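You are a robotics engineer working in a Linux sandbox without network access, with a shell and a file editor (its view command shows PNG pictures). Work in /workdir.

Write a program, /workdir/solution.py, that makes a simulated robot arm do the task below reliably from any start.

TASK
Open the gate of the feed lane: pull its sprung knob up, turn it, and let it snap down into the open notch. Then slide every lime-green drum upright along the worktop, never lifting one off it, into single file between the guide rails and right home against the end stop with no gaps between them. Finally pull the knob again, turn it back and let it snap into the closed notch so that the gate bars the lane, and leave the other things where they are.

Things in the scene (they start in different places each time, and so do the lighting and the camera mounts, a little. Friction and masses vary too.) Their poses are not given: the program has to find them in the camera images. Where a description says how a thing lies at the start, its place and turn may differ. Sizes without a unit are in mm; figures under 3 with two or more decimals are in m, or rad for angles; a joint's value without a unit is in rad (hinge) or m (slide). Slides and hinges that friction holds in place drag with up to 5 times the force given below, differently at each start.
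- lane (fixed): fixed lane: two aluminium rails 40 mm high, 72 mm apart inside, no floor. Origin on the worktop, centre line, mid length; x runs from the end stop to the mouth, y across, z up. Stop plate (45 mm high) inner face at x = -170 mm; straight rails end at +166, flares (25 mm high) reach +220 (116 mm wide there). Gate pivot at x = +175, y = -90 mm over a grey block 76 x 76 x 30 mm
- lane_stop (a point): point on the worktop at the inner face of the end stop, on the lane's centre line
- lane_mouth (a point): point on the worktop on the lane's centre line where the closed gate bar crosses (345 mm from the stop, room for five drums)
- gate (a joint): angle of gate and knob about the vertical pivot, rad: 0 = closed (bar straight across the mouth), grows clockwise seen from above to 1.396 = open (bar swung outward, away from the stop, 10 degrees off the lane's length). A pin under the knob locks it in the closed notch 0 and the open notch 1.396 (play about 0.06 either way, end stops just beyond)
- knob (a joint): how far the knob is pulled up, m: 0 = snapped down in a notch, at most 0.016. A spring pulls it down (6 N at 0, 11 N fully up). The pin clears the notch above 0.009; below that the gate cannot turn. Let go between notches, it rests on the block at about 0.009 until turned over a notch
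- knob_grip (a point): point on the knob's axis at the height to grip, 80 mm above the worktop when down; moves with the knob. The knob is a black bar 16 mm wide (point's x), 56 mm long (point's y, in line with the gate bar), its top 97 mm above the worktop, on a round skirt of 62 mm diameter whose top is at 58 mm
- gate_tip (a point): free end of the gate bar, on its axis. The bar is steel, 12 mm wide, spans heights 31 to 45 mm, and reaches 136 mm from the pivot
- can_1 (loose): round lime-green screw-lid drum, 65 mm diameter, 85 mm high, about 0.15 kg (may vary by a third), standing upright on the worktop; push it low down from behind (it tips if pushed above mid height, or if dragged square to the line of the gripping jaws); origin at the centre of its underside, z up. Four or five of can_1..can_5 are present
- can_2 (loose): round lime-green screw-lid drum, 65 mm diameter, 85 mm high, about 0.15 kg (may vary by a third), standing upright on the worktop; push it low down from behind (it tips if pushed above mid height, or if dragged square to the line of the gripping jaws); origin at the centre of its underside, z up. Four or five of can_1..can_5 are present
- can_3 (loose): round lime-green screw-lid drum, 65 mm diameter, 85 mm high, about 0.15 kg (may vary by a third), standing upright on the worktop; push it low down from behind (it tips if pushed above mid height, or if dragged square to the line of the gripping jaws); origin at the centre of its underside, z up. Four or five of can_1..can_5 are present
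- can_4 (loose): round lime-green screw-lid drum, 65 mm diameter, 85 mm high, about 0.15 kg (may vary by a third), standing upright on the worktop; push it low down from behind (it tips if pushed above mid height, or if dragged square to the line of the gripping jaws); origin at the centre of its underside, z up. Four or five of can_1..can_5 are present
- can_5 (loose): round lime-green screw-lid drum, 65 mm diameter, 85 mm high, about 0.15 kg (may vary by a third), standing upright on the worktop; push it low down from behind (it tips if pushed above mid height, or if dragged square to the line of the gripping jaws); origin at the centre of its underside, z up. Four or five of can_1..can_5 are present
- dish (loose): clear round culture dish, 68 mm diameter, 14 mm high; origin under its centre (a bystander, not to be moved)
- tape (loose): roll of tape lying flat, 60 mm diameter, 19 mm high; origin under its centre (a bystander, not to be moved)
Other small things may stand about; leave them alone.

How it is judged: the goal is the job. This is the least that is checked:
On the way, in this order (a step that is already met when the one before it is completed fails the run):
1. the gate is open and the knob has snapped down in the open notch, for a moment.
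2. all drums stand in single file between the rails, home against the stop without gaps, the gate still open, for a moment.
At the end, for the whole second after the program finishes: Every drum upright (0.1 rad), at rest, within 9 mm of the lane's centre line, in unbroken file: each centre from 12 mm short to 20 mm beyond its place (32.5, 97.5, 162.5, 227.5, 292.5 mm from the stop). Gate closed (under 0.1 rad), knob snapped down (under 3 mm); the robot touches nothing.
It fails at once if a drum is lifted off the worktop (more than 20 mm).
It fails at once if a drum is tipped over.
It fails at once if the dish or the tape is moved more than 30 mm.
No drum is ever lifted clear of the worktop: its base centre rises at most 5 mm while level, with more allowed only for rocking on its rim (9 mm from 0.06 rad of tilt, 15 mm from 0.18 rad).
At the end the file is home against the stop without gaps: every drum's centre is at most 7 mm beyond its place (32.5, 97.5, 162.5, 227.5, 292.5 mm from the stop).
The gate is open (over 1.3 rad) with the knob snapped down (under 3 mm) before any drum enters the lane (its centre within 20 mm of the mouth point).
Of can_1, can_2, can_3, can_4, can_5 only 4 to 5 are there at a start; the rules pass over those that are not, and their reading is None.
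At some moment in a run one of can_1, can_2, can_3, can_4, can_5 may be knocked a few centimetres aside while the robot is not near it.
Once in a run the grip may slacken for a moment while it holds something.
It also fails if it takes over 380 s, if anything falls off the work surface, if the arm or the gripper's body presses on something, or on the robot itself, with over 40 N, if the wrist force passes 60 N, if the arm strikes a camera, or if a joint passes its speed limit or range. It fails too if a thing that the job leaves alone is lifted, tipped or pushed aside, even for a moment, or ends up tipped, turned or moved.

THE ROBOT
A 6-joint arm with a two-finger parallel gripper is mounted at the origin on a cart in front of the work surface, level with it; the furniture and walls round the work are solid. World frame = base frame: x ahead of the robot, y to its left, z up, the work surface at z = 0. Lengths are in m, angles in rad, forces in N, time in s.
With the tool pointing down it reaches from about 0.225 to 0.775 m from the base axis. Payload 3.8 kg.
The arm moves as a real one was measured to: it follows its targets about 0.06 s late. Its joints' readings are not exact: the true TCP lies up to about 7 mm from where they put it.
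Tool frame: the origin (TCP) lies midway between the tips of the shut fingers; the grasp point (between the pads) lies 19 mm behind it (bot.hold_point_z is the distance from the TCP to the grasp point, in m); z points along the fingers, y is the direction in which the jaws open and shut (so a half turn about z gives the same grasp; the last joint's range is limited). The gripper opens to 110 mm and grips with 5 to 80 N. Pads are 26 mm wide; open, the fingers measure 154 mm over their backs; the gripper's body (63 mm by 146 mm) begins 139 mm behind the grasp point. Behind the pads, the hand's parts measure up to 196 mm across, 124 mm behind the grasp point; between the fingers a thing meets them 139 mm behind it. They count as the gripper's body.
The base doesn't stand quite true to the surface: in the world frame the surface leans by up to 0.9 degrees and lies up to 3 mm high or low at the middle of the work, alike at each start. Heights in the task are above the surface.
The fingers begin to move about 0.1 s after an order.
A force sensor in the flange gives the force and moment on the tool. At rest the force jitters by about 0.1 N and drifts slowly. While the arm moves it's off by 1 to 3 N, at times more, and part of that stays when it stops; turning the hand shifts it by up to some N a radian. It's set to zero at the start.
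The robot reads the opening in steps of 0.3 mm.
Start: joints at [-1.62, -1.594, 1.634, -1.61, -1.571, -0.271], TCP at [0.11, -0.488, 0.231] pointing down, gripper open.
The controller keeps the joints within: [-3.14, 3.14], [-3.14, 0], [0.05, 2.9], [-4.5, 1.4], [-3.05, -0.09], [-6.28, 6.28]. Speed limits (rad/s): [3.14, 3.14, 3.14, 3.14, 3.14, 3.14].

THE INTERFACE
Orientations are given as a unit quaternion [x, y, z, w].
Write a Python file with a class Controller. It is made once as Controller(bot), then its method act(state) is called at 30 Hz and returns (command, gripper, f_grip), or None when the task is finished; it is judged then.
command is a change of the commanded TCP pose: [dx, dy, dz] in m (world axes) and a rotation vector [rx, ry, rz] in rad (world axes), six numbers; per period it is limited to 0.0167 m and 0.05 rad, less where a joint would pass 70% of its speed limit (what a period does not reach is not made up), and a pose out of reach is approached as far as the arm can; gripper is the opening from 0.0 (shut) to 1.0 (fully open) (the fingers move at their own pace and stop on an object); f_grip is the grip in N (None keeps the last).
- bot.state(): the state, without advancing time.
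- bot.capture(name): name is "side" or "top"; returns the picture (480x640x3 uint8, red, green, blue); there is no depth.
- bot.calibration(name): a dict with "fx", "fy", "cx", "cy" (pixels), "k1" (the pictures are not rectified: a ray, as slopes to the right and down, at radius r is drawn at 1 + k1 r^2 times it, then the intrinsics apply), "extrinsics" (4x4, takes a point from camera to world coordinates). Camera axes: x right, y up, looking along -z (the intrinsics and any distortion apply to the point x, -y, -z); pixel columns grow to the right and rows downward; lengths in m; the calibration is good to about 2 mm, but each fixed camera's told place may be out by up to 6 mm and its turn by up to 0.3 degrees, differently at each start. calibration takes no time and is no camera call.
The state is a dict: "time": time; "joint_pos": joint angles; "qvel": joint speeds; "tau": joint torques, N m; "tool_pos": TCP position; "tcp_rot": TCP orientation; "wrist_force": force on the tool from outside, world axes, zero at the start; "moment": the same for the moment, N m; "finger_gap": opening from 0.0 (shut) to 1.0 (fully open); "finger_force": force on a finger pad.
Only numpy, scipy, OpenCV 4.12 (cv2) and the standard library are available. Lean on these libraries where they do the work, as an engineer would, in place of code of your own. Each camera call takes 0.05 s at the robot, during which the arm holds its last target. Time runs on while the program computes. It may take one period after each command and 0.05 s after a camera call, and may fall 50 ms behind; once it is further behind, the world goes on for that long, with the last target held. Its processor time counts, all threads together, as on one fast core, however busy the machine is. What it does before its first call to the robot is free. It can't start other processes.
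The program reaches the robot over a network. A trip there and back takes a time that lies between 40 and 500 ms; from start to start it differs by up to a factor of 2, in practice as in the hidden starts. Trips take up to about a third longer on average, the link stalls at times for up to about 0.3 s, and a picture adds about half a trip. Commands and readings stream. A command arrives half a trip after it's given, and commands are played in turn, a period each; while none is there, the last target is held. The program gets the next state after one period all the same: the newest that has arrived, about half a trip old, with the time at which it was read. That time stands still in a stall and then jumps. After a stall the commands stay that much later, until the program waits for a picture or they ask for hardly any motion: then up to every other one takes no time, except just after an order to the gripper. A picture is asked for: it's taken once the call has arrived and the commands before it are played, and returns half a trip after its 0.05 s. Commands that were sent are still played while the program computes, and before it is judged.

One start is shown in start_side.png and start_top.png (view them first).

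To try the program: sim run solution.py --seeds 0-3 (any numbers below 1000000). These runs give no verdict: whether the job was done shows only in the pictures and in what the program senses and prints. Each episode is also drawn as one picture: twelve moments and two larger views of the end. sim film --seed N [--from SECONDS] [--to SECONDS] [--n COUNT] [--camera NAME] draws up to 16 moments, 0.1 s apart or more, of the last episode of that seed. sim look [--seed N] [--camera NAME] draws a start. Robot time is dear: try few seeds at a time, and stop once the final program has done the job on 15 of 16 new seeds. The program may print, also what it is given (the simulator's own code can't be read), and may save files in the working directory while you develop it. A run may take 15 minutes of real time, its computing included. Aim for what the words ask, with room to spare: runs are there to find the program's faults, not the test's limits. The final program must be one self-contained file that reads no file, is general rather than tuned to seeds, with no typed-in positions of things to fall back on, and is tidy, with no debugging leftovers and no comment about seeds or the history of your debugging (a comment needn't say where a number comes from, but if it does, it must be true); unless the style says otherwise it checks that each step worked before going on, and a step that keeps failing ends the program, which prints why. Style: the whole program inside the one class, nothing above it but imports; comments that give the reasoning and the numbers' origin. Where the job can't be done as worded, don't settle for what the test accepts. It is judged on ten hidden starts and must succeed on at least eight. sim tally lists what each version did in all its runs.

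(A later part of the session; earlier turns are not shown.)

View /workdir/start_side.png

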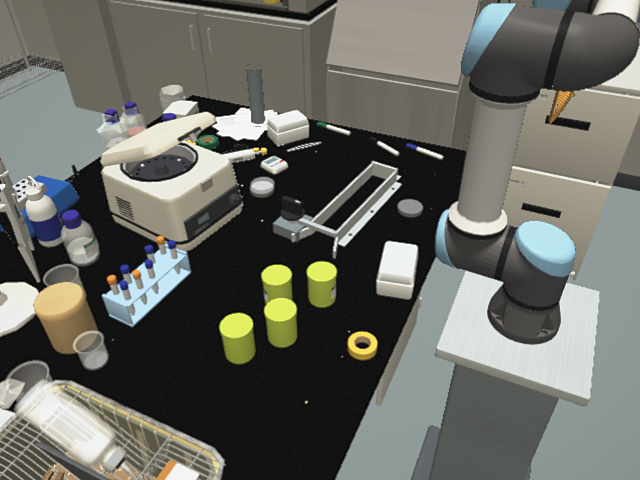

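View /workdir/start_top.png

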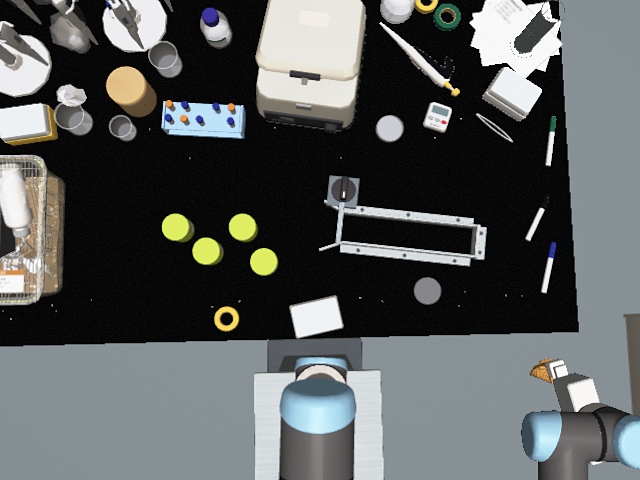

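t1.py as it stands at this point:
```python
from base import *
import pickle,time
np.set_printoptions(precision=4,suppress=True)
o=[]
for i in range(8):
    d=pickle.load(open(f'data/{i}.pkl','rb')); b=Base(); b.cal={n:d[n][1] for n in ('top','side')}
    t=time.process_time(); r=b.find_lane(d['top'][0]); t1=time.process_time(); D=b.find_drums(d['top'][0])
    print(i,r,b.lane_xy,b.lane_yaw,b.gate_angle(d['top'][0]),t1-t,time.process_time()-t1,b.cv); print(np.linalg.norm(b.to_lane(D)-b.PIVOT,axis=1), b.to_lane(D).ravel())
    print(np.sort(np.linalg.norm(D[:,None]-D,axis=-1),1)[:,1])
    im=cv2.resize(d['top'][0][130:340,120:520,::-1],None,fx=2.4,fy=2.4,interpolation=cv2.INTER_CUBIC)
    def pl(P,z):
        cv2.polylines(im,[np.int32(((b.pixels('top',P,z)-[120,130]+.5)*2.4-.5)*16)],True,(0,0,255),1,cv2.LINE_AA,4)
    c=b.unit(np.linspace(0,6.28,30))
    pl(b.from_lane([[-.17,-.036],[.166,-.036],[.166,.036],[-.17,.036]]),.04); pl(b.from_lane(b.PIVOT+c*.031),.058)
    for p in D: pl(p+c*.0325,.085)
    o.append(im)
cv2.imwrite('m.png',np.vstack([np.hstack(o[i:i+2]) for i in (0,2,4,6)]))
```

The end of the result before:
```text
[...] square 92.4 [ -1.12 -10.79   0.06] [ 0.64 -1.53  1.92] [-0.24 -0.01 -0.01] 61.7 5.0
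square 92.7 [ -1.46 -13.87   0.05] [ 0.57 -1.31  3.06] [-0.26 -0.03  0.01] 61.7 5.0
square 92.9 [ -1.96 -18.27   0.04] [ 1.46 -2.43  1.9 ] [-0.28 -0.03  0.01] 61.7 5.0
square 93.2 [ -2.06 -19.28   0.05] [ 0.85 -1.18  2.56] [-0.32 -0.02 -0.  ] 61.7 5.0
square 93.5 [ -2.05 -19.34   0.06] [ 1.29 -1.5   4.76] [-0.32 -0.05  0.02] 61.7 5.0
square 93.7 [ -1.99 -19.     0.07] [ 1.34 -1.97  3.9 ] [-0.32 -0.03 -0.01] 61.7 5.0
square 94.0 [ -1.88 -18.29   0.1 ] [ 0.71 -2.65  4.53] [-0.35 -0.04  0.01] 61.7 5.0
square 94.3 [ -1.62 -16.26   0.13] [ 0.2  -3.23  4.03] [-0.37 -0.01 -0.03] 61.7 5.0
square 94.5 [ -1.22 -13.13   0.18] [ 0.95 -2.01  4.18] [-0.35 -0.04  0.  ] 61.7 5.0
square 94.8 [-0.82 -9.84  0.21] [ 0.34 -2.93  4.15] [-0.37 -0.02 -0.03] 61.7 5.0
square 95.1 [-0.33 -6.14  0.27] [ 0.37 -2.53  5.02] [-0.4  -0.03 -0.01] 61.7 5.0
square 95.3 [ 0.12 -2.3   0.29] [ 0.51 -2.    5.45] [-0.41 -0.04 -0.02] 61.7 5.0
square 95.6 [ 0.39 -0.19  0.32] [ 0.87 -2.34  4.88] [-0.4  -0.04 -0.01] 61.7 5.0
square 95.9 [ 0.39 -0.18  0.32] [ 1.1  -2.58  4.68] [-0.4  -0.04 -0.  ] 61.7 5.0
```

```bash
cd /workdir; cat > solution.py <<'E'
import cv2
import numpy as np
from scipy import ndimage
from scipy.sparse import csr_matrix
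from scipy.sparse.csgraph import dijkstra
from scipy.spatial.transform import Rotation


class Controller:
    """Opens the gate, slides the drums into the lane and shuts the gate again.

    The top camera finds everything, but it and the arm together may be some
    20 mm out, while a drum has 3.5 mm to spare on each side in the lane. So the
    arm first touches the worktop (its height and lean) and closes its jaws on a
    rail and on the knob (the offset between camera and arm). Each drum is then
    held lightly, low down, kept pressed on the worktop and slid along the line of
    the jaws into the lane, where the fingertips push it home.

    Places are in the lane's frame unless said otherwise, heights are above the
    worktop, and "jaw" is the bearing of the line along which the jaws open.
    Whatever takes robot time is a generator that yields one command a period.
    """

    # From the task's description.
    DT = 1 / 30
    FULL_GAP = 0.110
    HALF_PAD = 0.013
    R_DRUM, H_DRUM = 0.0325, 0.085
    STOP, RAIL_END, HALF_LANE, H_RAIL = -0.170, 0.166, 0.036, 0.040
    PIVOT = np.array([0.175, -0.090])
    HALF_BLOCK, H_BLOCK = 0.038, 0.030
    BAR, HALF_BAR, H_BAR = 0.136, 0.006, 0.045
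    KNOB_WIDTH, H_KNOB = 0.016, 0.097
    CLOSED, OPEN = 0.0, 1.396

    # Measured with this arm.
    RAIL_WIDTH = 0.0056     # the opening read with the jaws shut on a rail
    DRUM_GAP = 0.062        # the same on a drum
    STIFFNESS = 11000       # N/m, fingertips pressed on the worktop

    # The fingers are wedges, 19 mm thick at 35 mm from the tip (measured) and 43 mm
    # at the root (described); this is an estimate for the level of a drum's lid.
    FINGER = 0.033
    LIGHT, FIRM = 5.0, 20.0     # N: the least grip; one that holds the knob's 11 N spring
    Z_TRAVEL = 0.135            # clear of the knob, the tallest thing passed over
    Z_SLIDE = 0.010             # puts the grasp point at 29 mm, well below mid height
    Z_KNOB = 0.065              # fingertips 7 mm above the knob's skirt
    PULL = 0.014                # between the 9 mm that frees the pin and the 16 mm stop
    GRASP_GAP = 0.090           # 12 mm to spare on each side of a drum
    TRIES = 4

    # The part of the world that is searched (all the arm can reach on the worktop),
    # and the part of the lane's frame in which drums are moved.
    WORLD = (0.15, -0.65), (0.85, 0.70)
    FIELD = (-0.10, -0.40), (0.90, 0.45)
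    CELL = 0.0025

    def __init__(self, bot):
        self.bot = bot
        self.cal = {name: bot.calibration(name) for name in ("top", "side")}
        self.state = bot.state()
        self.pos = np.array(self.state["tool_pos"], float)      # commanded, world frame
        self.rot = Rotation.from_quat(self.state["tcp_rot"])
        jaw_line = self.rot.apply([0, 1, 0])
        self.jaw, self.lean = np.arctan2(jaw_line[1], jaw_line[0]), 0.0
        self.gap, self.grip = self.FULL_GAP, self.LIGHT
        self.park = self.pos.copy()     # the start pose hides nothing from the cameras
        self.shift = np.zeros(2)        # arm's coordinates less the top camera's
        self.plane = np.zeros(3)        # worktop height = plane . (x, y, 1), arm's coordinates
        self.lane_xy, self.lane_yaw = np.zeros(2), 0.0
        self.script = self.run()

    def act(self, state):
        self.state = state
        return next(self.script, None)

    # ------------------------------------------------------------------ the job

    def run(self):
        try:
            self.survey()
            yield from self.measure_worktop()
            yield from self.measure_shift()
            yield from self.look()
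            yield from self.set_gate(self.OPEN)
            yield from self.fill_lane()
            yield from self.set_gate(self.CLOSED)
            if not self.is_home(self.drums):
                raise RuntimeError("the file is not home behind the shut gate")
            print(f"Done: {self.count} drums home, gate shut.")
        except RuntimeError as why:
            print(f"Stopped: {why}.")
            self.gap = min(self.opening() + 0.008, self.FULL_GAP)
            yield from self.settle()
            yield from self.rise()

    def survey(self):
        """First look: the lane, the number of drums, and the delay of the link."""
        before = self.bot.state()["time"]
        image = self.bot.capture("top")
        # A picture takes a trip and a half, which covers a command's way there and back.
        self.lag = np.clip(self.bot.state()["time"] - before, 0.2, 0.9)
        self.find_lane(image)
        self.read_scene()
        self.count = len(self.drums)
        if self.count not in (4, 5):
            raise RuntimeError(f"{self.count} drums seen, four or five expected")

    def measure_worktop(self):
        """Touch three bare spots, far apart, and fit the worktop's plane."""
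        touched = []
        for _ in range(3 + self.TRIES):
            spot = self.bare_spot([place for place, _ in touched])
            self.gap = 0.0
            yield from self.travel(self.at(spot, self.Z_TRAVEL), self.jaw)
            # Until the plane is known, heights are unsure by 3 mm + the lean + the arm's 7 mm.
            if (yield from self.descend(spot, 0.018, unsure=0.012)):
                touched.append((spot, (yield from self.touch_down(spot, -0.018, "the worktop"))))
            else:
                yield from self.look()
            if len(touched) == 3:
                rows = [[*self.at(place, 0)[:2], 1] for place, _ in touched]
                self.plane = np.linalg.solve(rows, [height for _, height in touched])
                # 0.9 degrees are allowed, and the arm's own error may add as much again.
                if np.hypot(*self.plane[:2]) > np.radians(1.8):
                    raise RuntimeError("the three touches do not lie on a level worktop")
                return
        raise RuntimeError("no bare spot of the worktop could be reached")

    def measure_shift(self):
        """The rail opposite the knob gives the offset across the lane, the knob that along it."""
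        rail = [0.11, self.HALF_LANE + self.RAIL_WIDTH / 2]
        for place, height, jaw, width, gap in (
                (rail, 0.022, np.pi / 2, self.RAIL_WIDTH, 0.066),
                (self.PIVOT, self.Z_KNOB, -self.gate, self.KNOB_WIDTH, 0.080)):
            self.shift += yield from self.centre_on(place, height, jaw, width, gap)
            self.gap = 0.040
            yield from self.settle()

    def set_gate(self, goal):
        """Turn the gate until it is seen at the goal and the knob is felt to be down."""
        lift = 0.0
        for _ in range(self.TRIES):
            yield from self.clear_swing()
            if (yield from self.turn_knob(goal, lift)):
                lift = yield from self.knob_lift()
            yield from self.look()
            # The notch has 0.06 rad of play; the rest is for the camera.
            if abs(self.gate - goal) < 0.08 and lift < 0.003:
                return
        raise RuntimeError(f"the gate stays at {self.gate:.2f} rad, the knob {lift * 1000:.0f} mm up")

    def turn_knob(self, goal, lift):
        """Pull, turn and let go. False if a drum had moved, so that nothing was tried."""
        yield from self.centre_on(self.PIVOT, self.Z_KNOB, -self.gate, self.KNOB_WIDTH, 0.045)
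        undisturbed = not self.drums_moved()
        if undisturbed:
            self.grip = self.FIRM
            yield from self.settle()
            held = self.opening()
            yield from self.move(self.pos + [0, 0, self.PULL - lift], speed=0.03)
            yield from self.settle()
            # If the knob slips back into its notch, turning prises the jaws apart.
            start = self.jaw
            jammed = yield from self.move(self.pos, start - (goal - self.gate), spin=0.7,
                                          until=lambda: self.opening() > held + 0.003)
            if jammed:
                yield from self.move(self.pos, start - np.sign(goal - self.gate) * 0.05)
            yield from self.settle()
        self.gap, self.grip = 0.045, self.LIGHT
        yield from self.settle()
        return undisturbed

    def knob_lift(self):
        """How far the knob stands up, felt on its top: too little for the cameras to tell."""
        yield from self.move(np.r_[self.pos[:2], self.at(self.PIVOT, self.H_KNOB + 0.016)[2]])
        self.gap = 0.0
        top = yield from self.touch_down(self.PIVOT, self.H_KNOB - 0.008, "the knob's top")
        return max(top - self.at(self.PIVOT, self.H_KNOB)[2], 0.0)

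    def clear_swing(self):
        """Slide aside any drum that the bar would hit: it strikes at mid height and might tip it."""
        swing = self.bar_points(np.linspace(self.CLOSED, self.OPEN, 30)).reshape(-1, 2)

        def room(places):
            return self.nearest(places, swing) - self.R_DRUM - self.HALF_BAR

        def aside(places, jaws):
            return (room(places) > 0.025) & (places[..., 0] > 0.26)

        for _ in range(2 + self.TRIES):
            loose = self.loose_drums()
            blocking = loose[room(loose) < 0.010]
            if not len(blocking):
                return
            yield from self.slide(self.best_route(blocking, aside))
            yield from self.release()
            yield from self.look()
        raise RuntimeError("the gate's swing could not be cleared")

    def fill_lane(self):
        """One drum a round, easiest first, with a fresh look before each."""
        def mouth(places, jaws):
            return (places[..., 0] < 0.26) & (abs(places[..., 1]) <= 0.005) & (jaws == 0)

        for _ in range(self.count + self.TRIES + 1):
            filed, loose = self.filed_drums(), self.loose_drums()
            if not self.is_home(filed):
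                yield from self.push_home(filed[-1, 0], len(filed), sliding=len(filed))
            elif not len(loose):
                return
            else:
                # The leading finger needs room between this drum and the one before.
                short = self.place(len(filed)) + self.FINGER + 0.013
                if (yield from self.slide(self.best_route(loose, mouth))) and (yield from self.feed(short)):
                    yield from self.release()
                    yield from self.push_home(short, len(filed) + 1, sliding=1)
                else:
                    yield from self.release()
            yield from self.look()
        raise RuntimeError("the drums could not all be brought home")

    def slide(self, route):
        """Grip the drum at the start of a route of (x, y, jaw) and slide it to the end."""
        self.gap, self.grip = self.GRASP_GAP, self.LIGHT
        start = route[0, :2]
        yield from self.travel(self.at(start, self.Z_TRAVEL), self.jaw_for(route[0, 2]))
        if not (yield from self.descend(start, self.Z_SLIDE)):
            return False
        self.gap = 0.0
        yield from self.settle()
        # The hand sinks 0.3 mm at once and 3 mm a metre, more than the plane is out by,
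        # so the drum stays pressed on the worktop; the pads slip at about 6 N (measured).
        way = np.r_[0, np.cumsum(np.linalg.norm(np.diff(route[:, :2], axis=0), axis=1))]
        poses = np.array([[*self.at(node[:2], self.Z_SLIDE - 0.0003 - 0.003 * gone),
                           self.jaw + node[2] - route[0, 2]] for node, gone in zip(route, way)])
        # Every 0.15 m, make sure that the drum is held and that none was knocked into its way.
        for nodes in np.array_split(np.arange(len(route)), int(way[-1] / 0.15) + 1):
            if abs(self.opening() - self.DRUM_GAP) > 0.005:
                yield from self.settle()        # a slack grip recovers
            if abs(self.opening() - self.DRUM_GAP) > 0.005:
                return False
            if nodes[0] and self.drums_moved(held=route[nodes[0] - 1, :2]):
                return False
            if (yield from self.follow(poses[nodes])):
                return False
        return True

    def feed(self, x):
        """Take the held drum down the lane in slack jaws, free for the flares and rails to guide."""
        self.gap = 2 * self.R_DRUM + 0.003
        yield from self.settle()
        jammed = yield from self.move(self.at([0.21, 0], self.Z_SLIDE), speed=0.08, until=self.blocked())
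        if not jammed:
            jammed = yield from self.move(self.at([x, 0], self.Z_SLIDE), speed=0.14, until=self.blocked())
        return not jammed

    def release(self):
        yield from self.settle()
        self.gap = max(self.gap, 2 * self.R_DRUM + 0.010)
        yield from self.settle()
        yield from self.rise()

    def push_home(self, x, number, sliding):
        """Push the file's last drum, now at x, until the stop is felt through the file."""
        # The drum nests between the slightly parted fingers, and the hand leans back
        # so that only the tips touch it, low down.
        reach = self.R_DRUM + self.HALF_PAD
        behind = [x + reach + 0.012, 0]
        home = self.place(number - 1) + reach
        self.gap = 0.014
        yield from self.travel(self.at(behind, self.Z_TRAVEL), self.jaw_for(np.pi / 2), lean=0.12)
        if (yield from self.descend(behind, self.Z_SLIDE, look=False)):
            if not (yield from self.move(self.at([home + 0.007, 0], self.Z_SLIDE), speed=0.06,
                                         until=self.blocked())):
                # A drum weighs at most 2 N, so its drag is under 1.5 N.
                yield from self.creep(self.at([home - 0.012, 0], self.Z_SLIDE), 3.0 + 1.5 * sliding)
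            yield from self.move(self.pos + [*0.008 * self.unit(self.lane_yaw), 0], speed=0.05)
        yield from self.rise()

    def place(self, index):
        """Where along the lane a drum of the file belongs."""
        return self.STOP + (2 * index + 1) * self.R_DRUM

    def is_home(self, drums):
        """No gap at the stop or between lids, as far as the camera (2.5 mm a pixel) can tell."""
        beyond = drums[:, 0] - self.place(np.arange(len(drums)))
        return (beyond < 0.005).all() and (np.diff(beyond) < 0.002).all()

    def in_lane(self):
        return (self.drums[:, 0] < self.RAIL_END + 0.010) & (abs(self.drums[:, 1]) < 0.015)

    def filed_drums(self):
        return self.drums[self.in_lane()]

    def loose_drums(self):
        return self.drums[~self.in_lane()]

    # ------------------------------------------------------------------ planning

    def clearance(self, places, drums):
        """Distance from each place to the nearest fixed thing, bystander or one of these drums."""
        cells = np.moveaxis((places - self.FIELD[0]) / self.CELL, -1, 0)
        fixed = ndimage.map_coordinates(self.room, cells, order=1)
        return np.minimum(fixed, self.nearest(places, drums) - self.R_DRUM)

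    def bare_spot(self, taken):
        """A free spot to touch: beside the lane, then far from that, then far off their line."""
        spots = self.grid((0.0, -0.22), (0.62, 0.22), 0.01).reshape(-1, 2)
        radius = np.linalg.norm(self.from_lane(spots), axis=1)
        # The shut fingers take 37 mm; the offset, not yet measured, may take 23 mm.
        spots = spots[(self.clearance(spots, self.drums) > 0.065) & (radius > 0.36) & (radius < 0.66)]
        if not len(spots):
            raise RuntimeError("no bare spot of the worktop is in sight")
        if not taken:
            return spots[np.linalg.norm(spots, axis=1).argmin()]
        away = spots - taken[0]
        if len(taken) == 1:
            return spots[np.linalg.norm(away, axis=1).argmax()]
        dx, dy = taken[1] - taken[0]
        return spots[abs(away @ [dy, -dx]).argmax()]

    def best_route(self, drums, is_goal):
        """The cheapest route of any of these drums to a goal."""
        cost, route = min((self.plan(drum, is_goal) for drum in drums), key=lambda found: found[0])
        if not np.isfinite(cost):
            raise RuntimeError("no drum can be moved without brushing something")
        return route

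    def plan(self, drum, is_goal):
        """Cheapest way over a lattice of places (10 mm apart) and jaw lines (16 in a half turn)."""
        step, turns = 0.010, 16
        others = self.drums[np.linalg.norm(self.drums - drum, axis=1) > 0.001]
        first = np.ceil((drum - [0.19, -0.28]) / step).astype(int)
        places = self.grid(drum - first * step, (0.78, 0.36), step)
        if (first < 0).any() or (first >= places.shape[:2]).any():
            return np.inf, None
        jaws = np.arange(turns) * np.pi / turns
        along, across = self.unit(jaws), self.unit(jaws + np.pi / 2)

        def finger_room(at, gap):
            outline = [side * (gap / 2 + out) * along + edge * self.HALF_PAD * across
                       for side in (-1, 1) for out, edge in
                       ((self.FINGER, -1), (self.FINGER, 0), (self.FINGER, 1), (0.012, -1), (0.012, 1))]
            return np.min([self.clearance(at[..., None, :] + point, others) for point in outline], axis=0)

        def crowding(room):
            return 20 * (np.maximum(0.030 - room, 0) / 0.030) ** 2

        # A drum that starts closer than 5 mm to something may leave, but not come closer.
        fingers = finger_room(places, self.DRUM_GAP)
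        body = self.clearance(places, others)[..., None] - self.R_DRUM
        in_reach = abs(np.linalg.norm(self.from_lane(places), axis=-1, keepdims=True) - 0.52) < 0.23
        free = in_reach & (fingers > 0.002) & (body > min(0.005, body[tuple(first)][0] - 0.0005))
        weight = np.where(free, 1 + crowding(np.minimum(fingers, body)), np.inf)
        index = np.arange(weight.size).reshape(weight.shape)
        inner = np.s_[2:-2, 2:-2]

        # Costs are in metres of free travel. Moving square to the jaws costs ten times as
        # much, as the drum then creeps out from between the pads (7 mm in 150 mm, measured).
        moves = [((0, 0, 1), 0.012), ((0, 0, -1), 0.012)]
        for i, j in np.ndindex(5, 5):
            if np.gcd(i - 2, j - 2) == 1:
                vector = step * np.array([i - 2, j - 2])
                moves.append(((i - 2, j - 2, 0), np.hypot(*vector) + 9 * abs(across @ vector)))
        edges = []
        for offset, length in moves:
            target = np.roll(index, np.negative(offset), (0, 1, 2))
            cost = (length * (weight + weight.ravel()[target]) / 2)[inner]
            usable = np.isfinite(cost)
            edges.append((cost[usable], index[inner][usable], target[inner][usable]))
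        # One extra node stands for the open hand above the drum.
        grasp = finger_room(drum, self.GRASP_GAP)
        usable = grasp > 0
        edges.append((0.001 + 0.05 * crowding(grasp[usable]), np.full(usable.sum(), index.size),
                      index[tuple(first)][usable]))
        cost, tails, heads = map(np.concatenate, zip(*edges))
        graph = csr_matrix((cost, (tails, heads)), shape=(index.size + 1,) * 2)
        total, previous = dijkstra(graph, indices=index.size, return_predecessors=True)

        total = total[:-1].reshape(weight.shape) + 0.02 * weight
        total = np.where(is_goal(places[:, :, None], jaws), total, np.inf)
        nodes = [total.argmin()]
        if not np.isfinite(total.min()):
            return np.inf, None
        while previous[nodes[-1]] != index.size:
            nodes.append(previous[nodes[-1]])
        i, j, k = np.unravel_index(nodes[::-1], weight.shape)
        return total.min(), np.c_[places[i, j], np.unwrap(jaws[k], period=np.pi)]

    # ------------------------------------------------------------------ seeing

    def look(self):
        """Move out of the cameras' way and read the scene afresh."""
        yield from self.travel(self.park, self.jaw)
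        for _ in range(self.TRIES):
            self.read_scene()
            if len(self.drums) == self.count:
                return
            yield from self.settle()        # a knocked drum may still be rocking
        raise RuntimeError(f"{len(self.drums)} of {self.count} drums are seen standing")

    def read_scene(self):
        images = {name: self.bot.capture(name) for name in ("side", "top")}
        self.seen_lime = {name: self.lime(image) for name, image in images.items()}
        self.drums = self.find_drums(images["top"])
        self.gate = self.find_gate(images["top"])
        self.room = self.map_room(images["top"])

    def drums_moved(self, held=None):
        """Has lime turned up near the drums, in either camera, where the last look had none?"""
        for name, before in self.seen_lime.items():
            new = self.lime(self.bot.capture(name)) & ~ndimage.binary_dilation(before, iterations=2)
            new &= self.silhouettes(name, self.drums, 0.10)
            if held is not None:
                new &= ~self.silhouettes(name, [held], 0.03)
            # A drum moved by 15 mm uncovers about twice this many pixels.
            if ndimage.binary_opening(new, np.ones((2, 2))).sum() > 40:
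                return True
        return False

    def find_lane(self, image):
        """Match the lane's plan at every turn, then refine it on the rails' and block's edges."""
        white = image.min(2).astype(np.float32)
        step, half, pad = 0.004, 0.24, 30
        # Clipping makes all metal alike and all of the black worktop alike.
        plan = np.pad(np.clip(self.sample(white, self.grid(*self.WORLD, step), self.H_RAIL), 50, 150) - 50, pad)
        cells = self.grid((-half, -half), (half, half), step)
        matches = []
        for yaw in np.radians(np.arange(0, 360, 3)):
            x, y = cells @ self.unit(yaw), cells @ self.unit(yaw + np.pi / 2)
            along = (x > self.STOP) & (x < self.RAIL_END)
            block = np.maximum(abs(x - self.PIVOT[0]), abs(y - self.PIVOT[1])) - self.HALF_BLOCK
            # In the pictures the rails and stop, with their flanges, are over 20 mm wide.
            metal = along & (abs(abs(y) - self.HALF_LANE - 0.010) < 0.010)
            metal |= (abs(x - self.STOP + 0.010) < 0.010) & (abs(y) < self.HALF_LANE)
            metal |= abs(block + 0.004) < 0.004
            bare = along & ((abs(y) < 0.028) | ((abs(abs(y) - 0.080) < 0.008) & (block > 0.015)))
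            template = (metal / metal.sum() - bare / bare.sum()).astype(np.float32)
            _, score, _, (j, i) = cv2.minMaxLoc(cv2.matchTemplate(plan, template, cv2.TM_CCORR))
            matches.append((score, yaw, self.WORLD[0] + (np.array([i, j]) - pad) * step + half))
        score, self.lane_yaw, self.lane_xy = max(matches, key=lambda match: match[0])
        if score < 60:      # of 100 for a perfect match
            raise RuntimeError("the lane is not in sight")

        fine = 0.0005

        def to_edge(rays, height):
            """Distance along each ray to the first top face; side faces are much darker."""
            profile = self.sample(white, self.from_lane(rays), height)
            return (profile > 0.7 * np.median(profile.max(1))).argmax(1) * fine

        for _ in range(3):
            rays = self.grid((-0.14, 0.018), (0.13, 0.055), fine)[::10]
            off_line = (to_edge(rays, self.H_RAIL) - to_edge(rays * [1, -1], self.H_RAIL)) / 2
            turn, across = np.polyfit(rays[:, 0, 0], off_line, 1)
            rays = self.grid((-0.055, -0.030), (-0.025, 0.010), fine).swapaxes(0, 1)
            ahead = np.median(to_edge(self.PIVOT + rays, self.H_BLOCK)
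                              - to_edge(self.PIVOT + rays * [-1, 1], self.H_BLOCK)) / 2
            self.lane_xy = self.from_lane([ahead, across])
            self.lane_yaw += turn

    def find_gate(self, image):
        """The angle at which the bar, beyond its block, is bright all along."""
        angles = np.arange(-0.2, 1.6, 0.01)
        outer = self.bar_points(angles)[:, 13:-2]
        white = self.sample(image.min(2), self.from_lane(outer), self.H_BAR)
        brightness = np.percentile(white, 25, axis=1)
        if brightness.max() < 80:
            raise RuntimeError("the gate bar is not in sight")
        return np.median(angles[brightness > 0.75 * brightness.max()])

    def find_drums(self, image):
        """Centres of the lids, which are lit more brightly than the sides, in order from the stop."""
        green = (image[..., 1] * self.lime(image)).astype(np.float32)
        if not green.any():
            raise RuntimeError("no drum is in sight")
        lid = np.clip((green / np.percentile(green[green > 0], 75) - 0.6) / 0.3, 0, 1).astype(np.float32)
        step = 0.0015
        disc = np.linalg.norm(self.grid((-0.033, -0.033), (0.033, 0.033), step), axis=-1) < self.R_DRUM
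        cover = cv2.filter2D(self.sample(lid, self.grid(*self.WORLD, step), self.H_DRUM), -1, disc / disc.sum())
        labels, count = ndimage.label(cover > 0.8)
        peaks = ndimage.center_of_mass(cover - 0.8, labels, range(1, count + 1))
        drums = self.to_lane(self.WORLD[0] + np.reshape(peaks, (-1, 2)) * step)
        return drums[drums[:, 0].argsort()]

    def map_room(self, image):
        """Distance over the field to anything that is neither black worktop nor a drum."""
        things = (image.max(2) > 75) & ~self.silhouettes("top", self.drums, 0.006)
        things = ndimage.binary_opening(things, np.ones((2, 2)))
        labels, _ = ndimage.label(things)
        things &= np.bincount(labels.ravel())[labels] > 12      # smaller spots are crumbs
        cells = self.grid(*self.FIELD, self.CELL)
        taken = self.sample(things.astype(np.float32), self.from_lane(cells), 0.0) > 0.5
        # The bar hangs in the air, so its picture does not cover the ground beneath it.
        taken |= self.nearest(cells, self.bar_points(self.gate)) < self.HALF_BAR
        return ndimage.distance_transform_edt(~taken) * self.CELL

    def silhouettes(self, camera, drums, margin):
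        """Mask of the pixels that these drums, grown by a margin, cover."""
        mask = np.zeros((480, 640), np.uint8)
        rim = (self.R_DRUM + margin) * self.unit(np.linspace(0, 2 * np.pi, 24))
        for drum in drums:
            ends = [self.pixels(camera, self.from_lane(drum + rim), z) for z in (0.0, self.H_DRUM)]
            cv2.fillConvexPoly(mask, cv2.convexHull(np.concatenate(ends).round().astype(np.int32)), 1)
        return mask > 0

    @staticmethod
    def lime(image):
        """The drums' hue; the yellow tape and the orange fingers lie below it."""
        return cv2.inRange(cv2.cvtColor(image, cv2.COLOR_RGB2HSV), (28, 90, 50), (45, 255, 255)) > 0

    def sample(self, image, xy, z):
        """What a top picture shows at a 2-D array of world places on the level z."""
        return cv2.remap(image, self.pixels("top", xy, z), None, cv2.INTER_LINEAR)

    def pixels(self, camera, xy, z):
        cal = self.cal[camera]
        pose = np.asarray(cal["extrinsics"])
        points = (np.insert(xy, 2, z, axis=-1) - pose[:3, 3]) @ pose[:3, :3]
        slope = points[..., :2] / points[..., 2:] * [-1, 1]
        slope *= 1 + cal["k1"] * (slope ** 2).sum(-1, keepdims=True)
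        return (slope * [cal["fx"], cal["fy"]] + [cal["cx"], cal["cy"]]).astype(np.float32)

    # ------------------------------------------------------------------ feeling

    def opening(self):
        return self.state["finger_gap"] * self.FULL_GAP

    def resting_force(self):
        """The wrist force at rest. Its zero wanders by several N, so only changes are used."""
        yield from self.settle()
        return np.array(self.state["wrist_force"])

    def blocked(self):
        """A test for running into something: well above a drum's drag and the sensor's error."""
        zero = np.array(self.state["wrist_force"])
        return lambda: np.linalg.norm(self.state["wrist_force"] - zero) > 15

    def creep(self, goal, limit):
        """Edge towards a goal until a force resists; returns that force, or None at the goal.

        The target is never more than 1.2 mm ahead of the last reading, so however late
        the readings are, the force overshoots by no more than about 13 N.
        """
        zero = yield from self.resting_force()
        start = self.pos
        length = np.linalg.norm(goal - start)
        direction = (goal - start) / length
        gone = 0.0
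        for _ in range(int(20 / self.DT)):
            if gone >= length or (zero - self.state["wrist_force"]) @ direction > limit:
                force = (zero - (yield from self.resting_force())) @ direction
                if force > limit:
                    return force
                if gone >= length:
                    return None
            reached = (self.state["tool_pos"] - start) @ direction
            gone = min(max(gone, min(gone + 0.0003, reached + 0.0012)), length)
            yield self.step(start + gone * direction)
        raise RuntimeError("the arm does not follow its commands")

    def touch_down(self, place, lowest, what):
        """The arm's z of the surface below the fingertips."""
        force = yield from self.creep(np.r_[self.pos[:2], self.at(place, lowest)[2]], 4.0)
        if force is None:
            raise RuntimeError(f"{what} was not felt")
        return self.pos[2] + force / self.STIFFNESS

    def descend(self, place, height, unsure=0.003, look=True):
        """Go down among the drums, feeling the way past their lids. False if one is in the way."""
        if look and self.drums_moved():
            return False
        yield from self.move(self.at(place, self.H_DRUM + unsure))
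        if (yield from self.creep(self.at(place, self.H_DRUM - unsure), 4.0)) is not None:
            return False
        return not (yield from self.move(self.at(place, height), speed=0.12, until=self.blocked()))

    def centre_on(self, place, height, jaw, width, gap):
        """Shut the jaws lightly on a fixed thing and centre on it; returns how far off it was.

        The fingers move together, so the first to touch stops both: the opening to spare is
        twice the offset, and the arm, which gives way by up to 1.5 mm, shows to which side.
        """
        self.gap, self.grip = gap, self.LIGHT
        yield from self.travel(self.at(place, self.Z_TRAVEL), self.jaw_for(jaw))
        start = self.at(place, height)
        if (yield from self.move(start, speed=0.10, until=self.blocked())):
            raise RuntimeError("the fingers met something on their way down beside the lane")
        yield from self.settle()
        self.gap = 0.0
        line = np.r_[self.unit(self.jaw), 0]
        for _ in range(2 * self.TRIES):
            yield from self.settle()
            if self.opening() < width - 0.003:
                raise RuntimeError("the jaws shut on nothing where a rail or the knob was seen")
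            give = (self.state["tool_pos"] - self.pos) @ line
            spare = max(self.opening() - width, 0.0)
            if abs(give) < 0.0002 and spare < 0.002:
                return (self.pos - start)[:2]
            yield from self.move(self.pos + line * (1.3 * give + np.sign(give) * spare / 2), speed=0.03)
        raise RuntimeError("the jaws could not be centred on a rail or the knob")

    # ------------------------------------------------------------------ moving

    def step(self, pos=None, jaw=None, lean=None):
        """The command that brings the target to this pose; what is left out is kept."""
        pos = self.pos if pos is None else pos
        self.jaw = self.jaw if jaw is None else jaw
        self.lean = self.lean if lean is None else lean
        rot = (Rotation.from_rotvec([*self.lean * self.unit(self.lane_yaw + np.pi / 2), 0])
               * Rotation.from_euler("xz", [np.pi, self.jaw + np.pi / 2]))
        command = np.r_[pos - self.pos, (rot * self.rot.inv()).as_rotvec()]
        self.pos, self.rot = pos, rot
        return command, self.gap / self.FULL_GAP, self.grip

    def settle(self):
        """Hold still until the last command has had its effect and arm and fingers are at rest."""
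        fresh = still = 0
        for _ in range(int(5 / self.DT)):
            last = self.state
            yield self.step()
            if self.state["time"] > last["time"]:       # periods of a stalled link don't count
                fresh += 1
                moving = (np.abs(self.state["qvel"]).max() > 0.005
                          or abs(self.state["finger_gap"] - last["finger_gap"]) > 0.004)
                still = 0 if moving else still + 1
            # The fingers start 0.1 s late; as much again is margin.
            if fresh * self.DT > self.lag + 0.2 and still >= 4:
                return

    def ease(self, seconds):
        """Fractions of a move, one a period, with a smooth start and end; peak rate pi/2 the mean."""
        periods = int(max(seconds, 0.2) / self.DT) + 1
        return 0.5 - 0.5 * np.cos(np.arange(1, periods + 1) * np.pi / periods)

    def move(self, goal, jaw=None, speed=0.25, spin=1.0, until=None):
        """A straight move in the world frame. True if `until` cut it short."""
        start, first_jaw = self.pos, self.jaw
        turn = 0.0 if jaw is None else jaw - first_jaw
        for part in self.ease(np.pi / 2 * max(np.linalg.norm(goal - start) / speed, abs(turn) / spin)):
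            if until and until():
                return (yield from self.give_way())
            yield self.step(start + part * (goal - start), first_jaw + part * turn)
        return False

    def give_way(self):
        """Take the target back to where the arm was when it met resistance."""
        yield from self.move(np.array(self.state["tool_pos"]))
        return True

    def follow(self, poses):
        """Slide through world poses (x, y, z, jaw), corners rounded. True if something blocked it."""
        poses = np.vstack([[*self.pos, self.jaw], poses])
        steps = np.diff(poses, axis=0)
        square = abs((steps[:, :2] * self.unit(poses[1:, 3] + np.pi / 2)).sum(1))
        seconds = np.max([np.linalg.norm(steps[:, :3], axis=1) / 0.11, square / 0.04, abs(steps[:, 3])], axis=0)
        times = np.r_[0, np.cumsum(seconds)]
        ticks = np.arange(-0.3, times[-1] + 0.3 + self.DT, self.DT)
        track = np.column_stack([np.interp(ticks, times, column) for column in poses.T])
        blocked = self.blocked()
        for tick, pose in enumerate(ndimage.gaussian_filter1d(track, 3, axis=0, mode="nearest", truncate=3)):
            if blocked():
                return (yield from self.give_way())
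            if tick % 30 == 29:
                blocked = self.blocked()        # turning the hand moves the sensor's zero
            yield self.step(pose[:3], pose[3])
        return False

    def rise(self):
        clear = self.plane @ [*self.pos[:2], 1] + self.Z_TRAVEL
        if self.pos[2] < clear - 0.001:
            yield from self.move(np.r_[self.pos[:2], clear])

    def travel(self, goal, jaw, lean=0.0):
        """Rise, then swing round the base to a goal: a straight line could pass too near it."""
        yield from self.rise()
        start, end = (np.array([np.hypot(*p[:2]), np.arctan2(p[1], p[0]), p[2], j, tilt])
                      for p, j, tilt in ((self.pos, self.jaw, self.lean), (goal, jaw, lean)))
        # Base and hand at 0.9 and 1.2 rad/s keep the last joint under 70 % of its limit.
        seconds = np.pi / 2 * np.max(abs(end - start) / [0.25, 0.9, 0.2, 1.2, 0.5])
        for part in self.ease(seconds):
            radius, bearing, z, jaw, lean = start + part * (end - start)
            yield self.step(np.r_[radius * self.unit(bearing), z], jaw, lean)
        yield from self.settle()
        if np.linalg.norm(self.state["tool_pos"] - self.pos) > 0.003:
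            raise RuntimeError("the arm did not arrive where it was sent")

    def jaw_for(self, bearing):
        """The nearest world bearing of a jaw line in the lane's frame, away from the joint's ends."""
        near = np.clip(self.jaw, 0.0, 2.0)
        return near + (self.lane_yaw + bearing - near + np.pi / 2) % np.pi - np.pi / 2

    # ------------------------------------------------------------------ geometry

    def at(self, place, height):
        """The arm's coordinates of a point above a place."""
        xy = self.from_lane(place) + self.shift
        return np.r_[xy, self.plane @ [*xy, 1] + height]

    def from_lane(self, places):
        c, s = self.unit(self.lane_yaw)
        return self.lane_xy + np.asarray(places) @ [[c, s], [-s, c]]

    def to_lane(self, xy):
        c, s = self.unit(self.lane_yaw)
        return (xy - self.lane_xy) @ [[c, -s], [s, c]]

    def bar_points(self, angles):
        """Points along the gate bar at each gate angle."""
        radii = np.linspace(0, self.BAR, 30)[:, None]
        return self.PIVOT + radii * self.unit(np.pi / 2 - angles)[..., None, :]

    @staticmethod
    def nearest(places, points):
        """Distance from each place to the nearest of the points."""
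        distance = np.full(places.shape[:-1], np.inf)
        for x, y in points:
            distance = np.minimum(distance, np.hypot(places[..., 0] - x, places[..., 1] - y))
        return distance

    @staticmethod
    def unit(angle):
        return np.stack([np.cos(angle), np.sin(angle)], -1)

    @staticmethod
    def grid(low, high, step):
        axes = [np.arange(a, b + step / 2, step) for a, b in zip(low, high)]
        return np.stack(np.meshgrid(*axes, indexing="ij"), -1)
E
cat > off.py <<'E'
from solution import *
import pickle,time,sys
np.set_printoptions(precision=3,suppress=True)
class Bot:
    def __init__(s,i): s.d=pickle.load(open(f'data/{i}.pkl','rb'))
    def calibration(s,n): return s.d[n][1]
    def capture(s,n): return s.d[n][0]
    def state(s): return s.d['state']
def mouth(places, jaws): return (places[..., 0] < 0.26) & (abs(places[..., 1]) <= 0.005) & (jaws == 0)
def solve(c,draw=None):
    swing = c.bar_points(np.linspace(c.CLOSED, c.OPEN, 30)).reshape(-1, 2)
    room=lambda p: c.nearest(p, swing) - c.R_DRUM - c.HALF_BAR
    aside=lambda p,j:(room(p) > 0.025) & (p[..., 0] > 0.26)
    R=[]
    while (room(c.drums)<.01).any():
        r=c.best_route(c.drums[room(c.drums)<.01],aside); k=np.linalg.norm(c.drums-r[0,:2],axis=1).argmin(); R.append((r,np.delete(c.drums,k,0),c.room)); c.drums=c.drums.copy(); c.drums[k]=r[-1,:2]
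    cells=c.grid(*c.FIELD,c.CELL)
    taken=(c.room==0)&~((c.nearest(cells,c.bar_points(0.)[12:])<.015)&(abs(cells[...,1])<.036)); taken|=c.nearest(cells,c.bar_points(c.OPEN))<.006
    c.room=ndimage.distance_transform_edt(~taken)*c.CELL
    while len(c.drums):
        r=c.best_route(c.drums,mouth); k=np.linalg.norm(c.drums-r[0,:2],axis=1).argmin(); c.drums=np.delete(c.drums,k,0); R.append((r,c.drums,c.room))
    return R
def stats(c,R):
    o=[]
    for r,others,room in R:
        c.room=room; d=np.diff(r,axis=0); sq=abs((d[:,:2]*c.unit(r[1:,2]+np.pi/2)).sum(1)).sum()
        f=min(c.clearance(r[:,:2]+s*.064*c.unit(r[:,2])+e*.013*c.unit(r[:,2]+np.pi/2),others).min() for s in(-1,1) for e in (-1,0,1))
        o.append([np.linalg.norm(d[:,:2],axis=1).sum(),sq,abs(d[:,2]).sum(),c.clearance(r[:,:2],others).min()-.0325,f])
    return np.array(o)
if __name__=='__main__':
  o=[]
  for i in range(8):
    c=Controller(Bot(i)); t=time.process_time(); c.survey(); t1=time.process_time()
    S=[]
    for k in range(3): S.append(c.bare_spot(S))
    D=c.drums.copy(); print(i,c.gate,c.lane_xy,c.lane_yaw,c.drums_moved())
    R=solve(c); print('%.2f %.2f'%(t1-t,time.process_time()-t1)); print(stats(c,R))
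    im=cv2.resize(np.dstack([(c.room==0)*np.uint8(200)]*3).transpose(1,0,2).copy(),None,fx=2,fy=2,interpolation=0)
    px=lambda p: tuple(int(v) for v in (p-np.array(c.FIELD[0]))/c.CELL*2)
    for d in D: cv2.circle(im,px(d),26,(0,255,0),1)
    for s in S: cv2.circle(im,px(s),5,(255,0,255),-1)
    for k,(r,_,_) in enumerate(R):
        col=[(0,0,255),(0,255,255),(255,255,0),(255,120,0),(255,0,255),(255,255,255),(99,99,255)][k]
        cv2.putText(im,str(k),px(r[0,:2]),0,.6,col); cv2.polylines(im,[np.array([px(p) for p in r[:,:2]])],False,col,1)
        cv2.line(im,px(r[0,:2]-.078*c.unit(r[0,2])),px(r[0,:2]+.078*c.unit(r[0,2])),col,2)
    o.append(im[80:,100:])
  cv2.imwrite('m.png',np.vstack([np.hstack(o[i:i+2]) for i in (0,2,4,6)]))
E
python3 off.py
```

View /workdir/m.png

```text
0 1.6653345369377348e-16 [ 0.477 -0.302] 1.4016279495266624 False
0.37 1.56
[[0.227 0.    0.785 0.026 0.026]
 [0.226 0.006 0.785 0.031 0.023]
 [0.355 0.003 0.785 0.029 0.025]
 [0.477 0.    0.785 0.032 0.027]
 [0.545 0.    1.571 0.026 0.026]]
1 -0.004999999999999838 [ 0.554 -0.09 ] 1.7209495525479792 False
0.40 1.69
[[0.138 0.008 0.785 0.028 0.024]
 [0.152 0.    1.571 0.026 0.021]
 [0.215 0.003 0.785 0.026 0.022]
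 [0.213 0.002 1.571 0.031 0.022]
 [0.289 0.    0.785 0.029 0.021]]
2 -0.004999999999999838 [ 0.596 -0.147] 1.4275190029177156 False
0.42 1.77
[[0.111 0.002 0.785 0.024 0.022]
 [0.237 0.    0.785 0.032 0.027]
 [0.341 0.    1.571 0.026 0.024]
 [0.406 0.003 0.785 0.03  0.025]
 [0.336 0.002 2.356 0.031 0.023]]
3 1.6653345369377348e-16 [ 0.508 -0.171] 1.599237885236455 False
0.42 1.60
[[0.129 0.024 0.196 0.021 0.024]
 [0.233 0.    0.785 0.027 0.022]
 [0.229 0.    1.571 0.029 0.027]
 [0.341 0.    1.571 0.03  0.025]
 [0.418 0.    0.785 0.027 0.024]]
4 -0.004999999999999838 [ 0.5   -0.236] 1.422277300176013 False
0.38 1.60
[[0.205 0.    0.785 0.025 0.025]
 [0.219 0.002 1.963 0.028 0.025]
 [0.291 0.002 1.374 0.033 0.025]
 [0.416 0.    0.982 0.029 0.022]
 [0.471 0.    0.785 0.024 0.025]]
5 -0.004999999999999838 [ 0.526 -0.173] 1.4930029786016437 False
0.34 1.95
[[0.071 0.003 0.196 0.04  0.026]
 [0.04  0.    0.393 0.026 0.021]
 [0.105 0.013 1.963 0.026 0.025]
 [0.168 0.    0.785 0.032 0.025]
 [0.233 0.    0.785 0.031 0.023]
 [0.203 0.002 1.571 0.031 0.023]
 [0.215 0.    2.356 0.027 0.025]]
6 -0.004999999999999838 [ 0.544 -0.194] 1.5301969109955282 False
0.33 1.03
[[0.164 0.    0.785 0.026 0.025]
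 [0.263 0.    0.785 0.027 0.023]
 [0.351 0.    0.785 0.027 0.024]
 [0.259 0.    2.356 0.026 0.022]]
7 -0.004999999999999838 [ 0.53  -0.212] 1.480196340795006 False
0.33 1.03
[[0.128 0.    0.785 0.027 0.024]
 [0.27  0.    0.    0.032 0.026]
 [0.171 0.003 0.785 0.03  0.024]
 [0.356 0.    0.785 0.026 0.022]]
```

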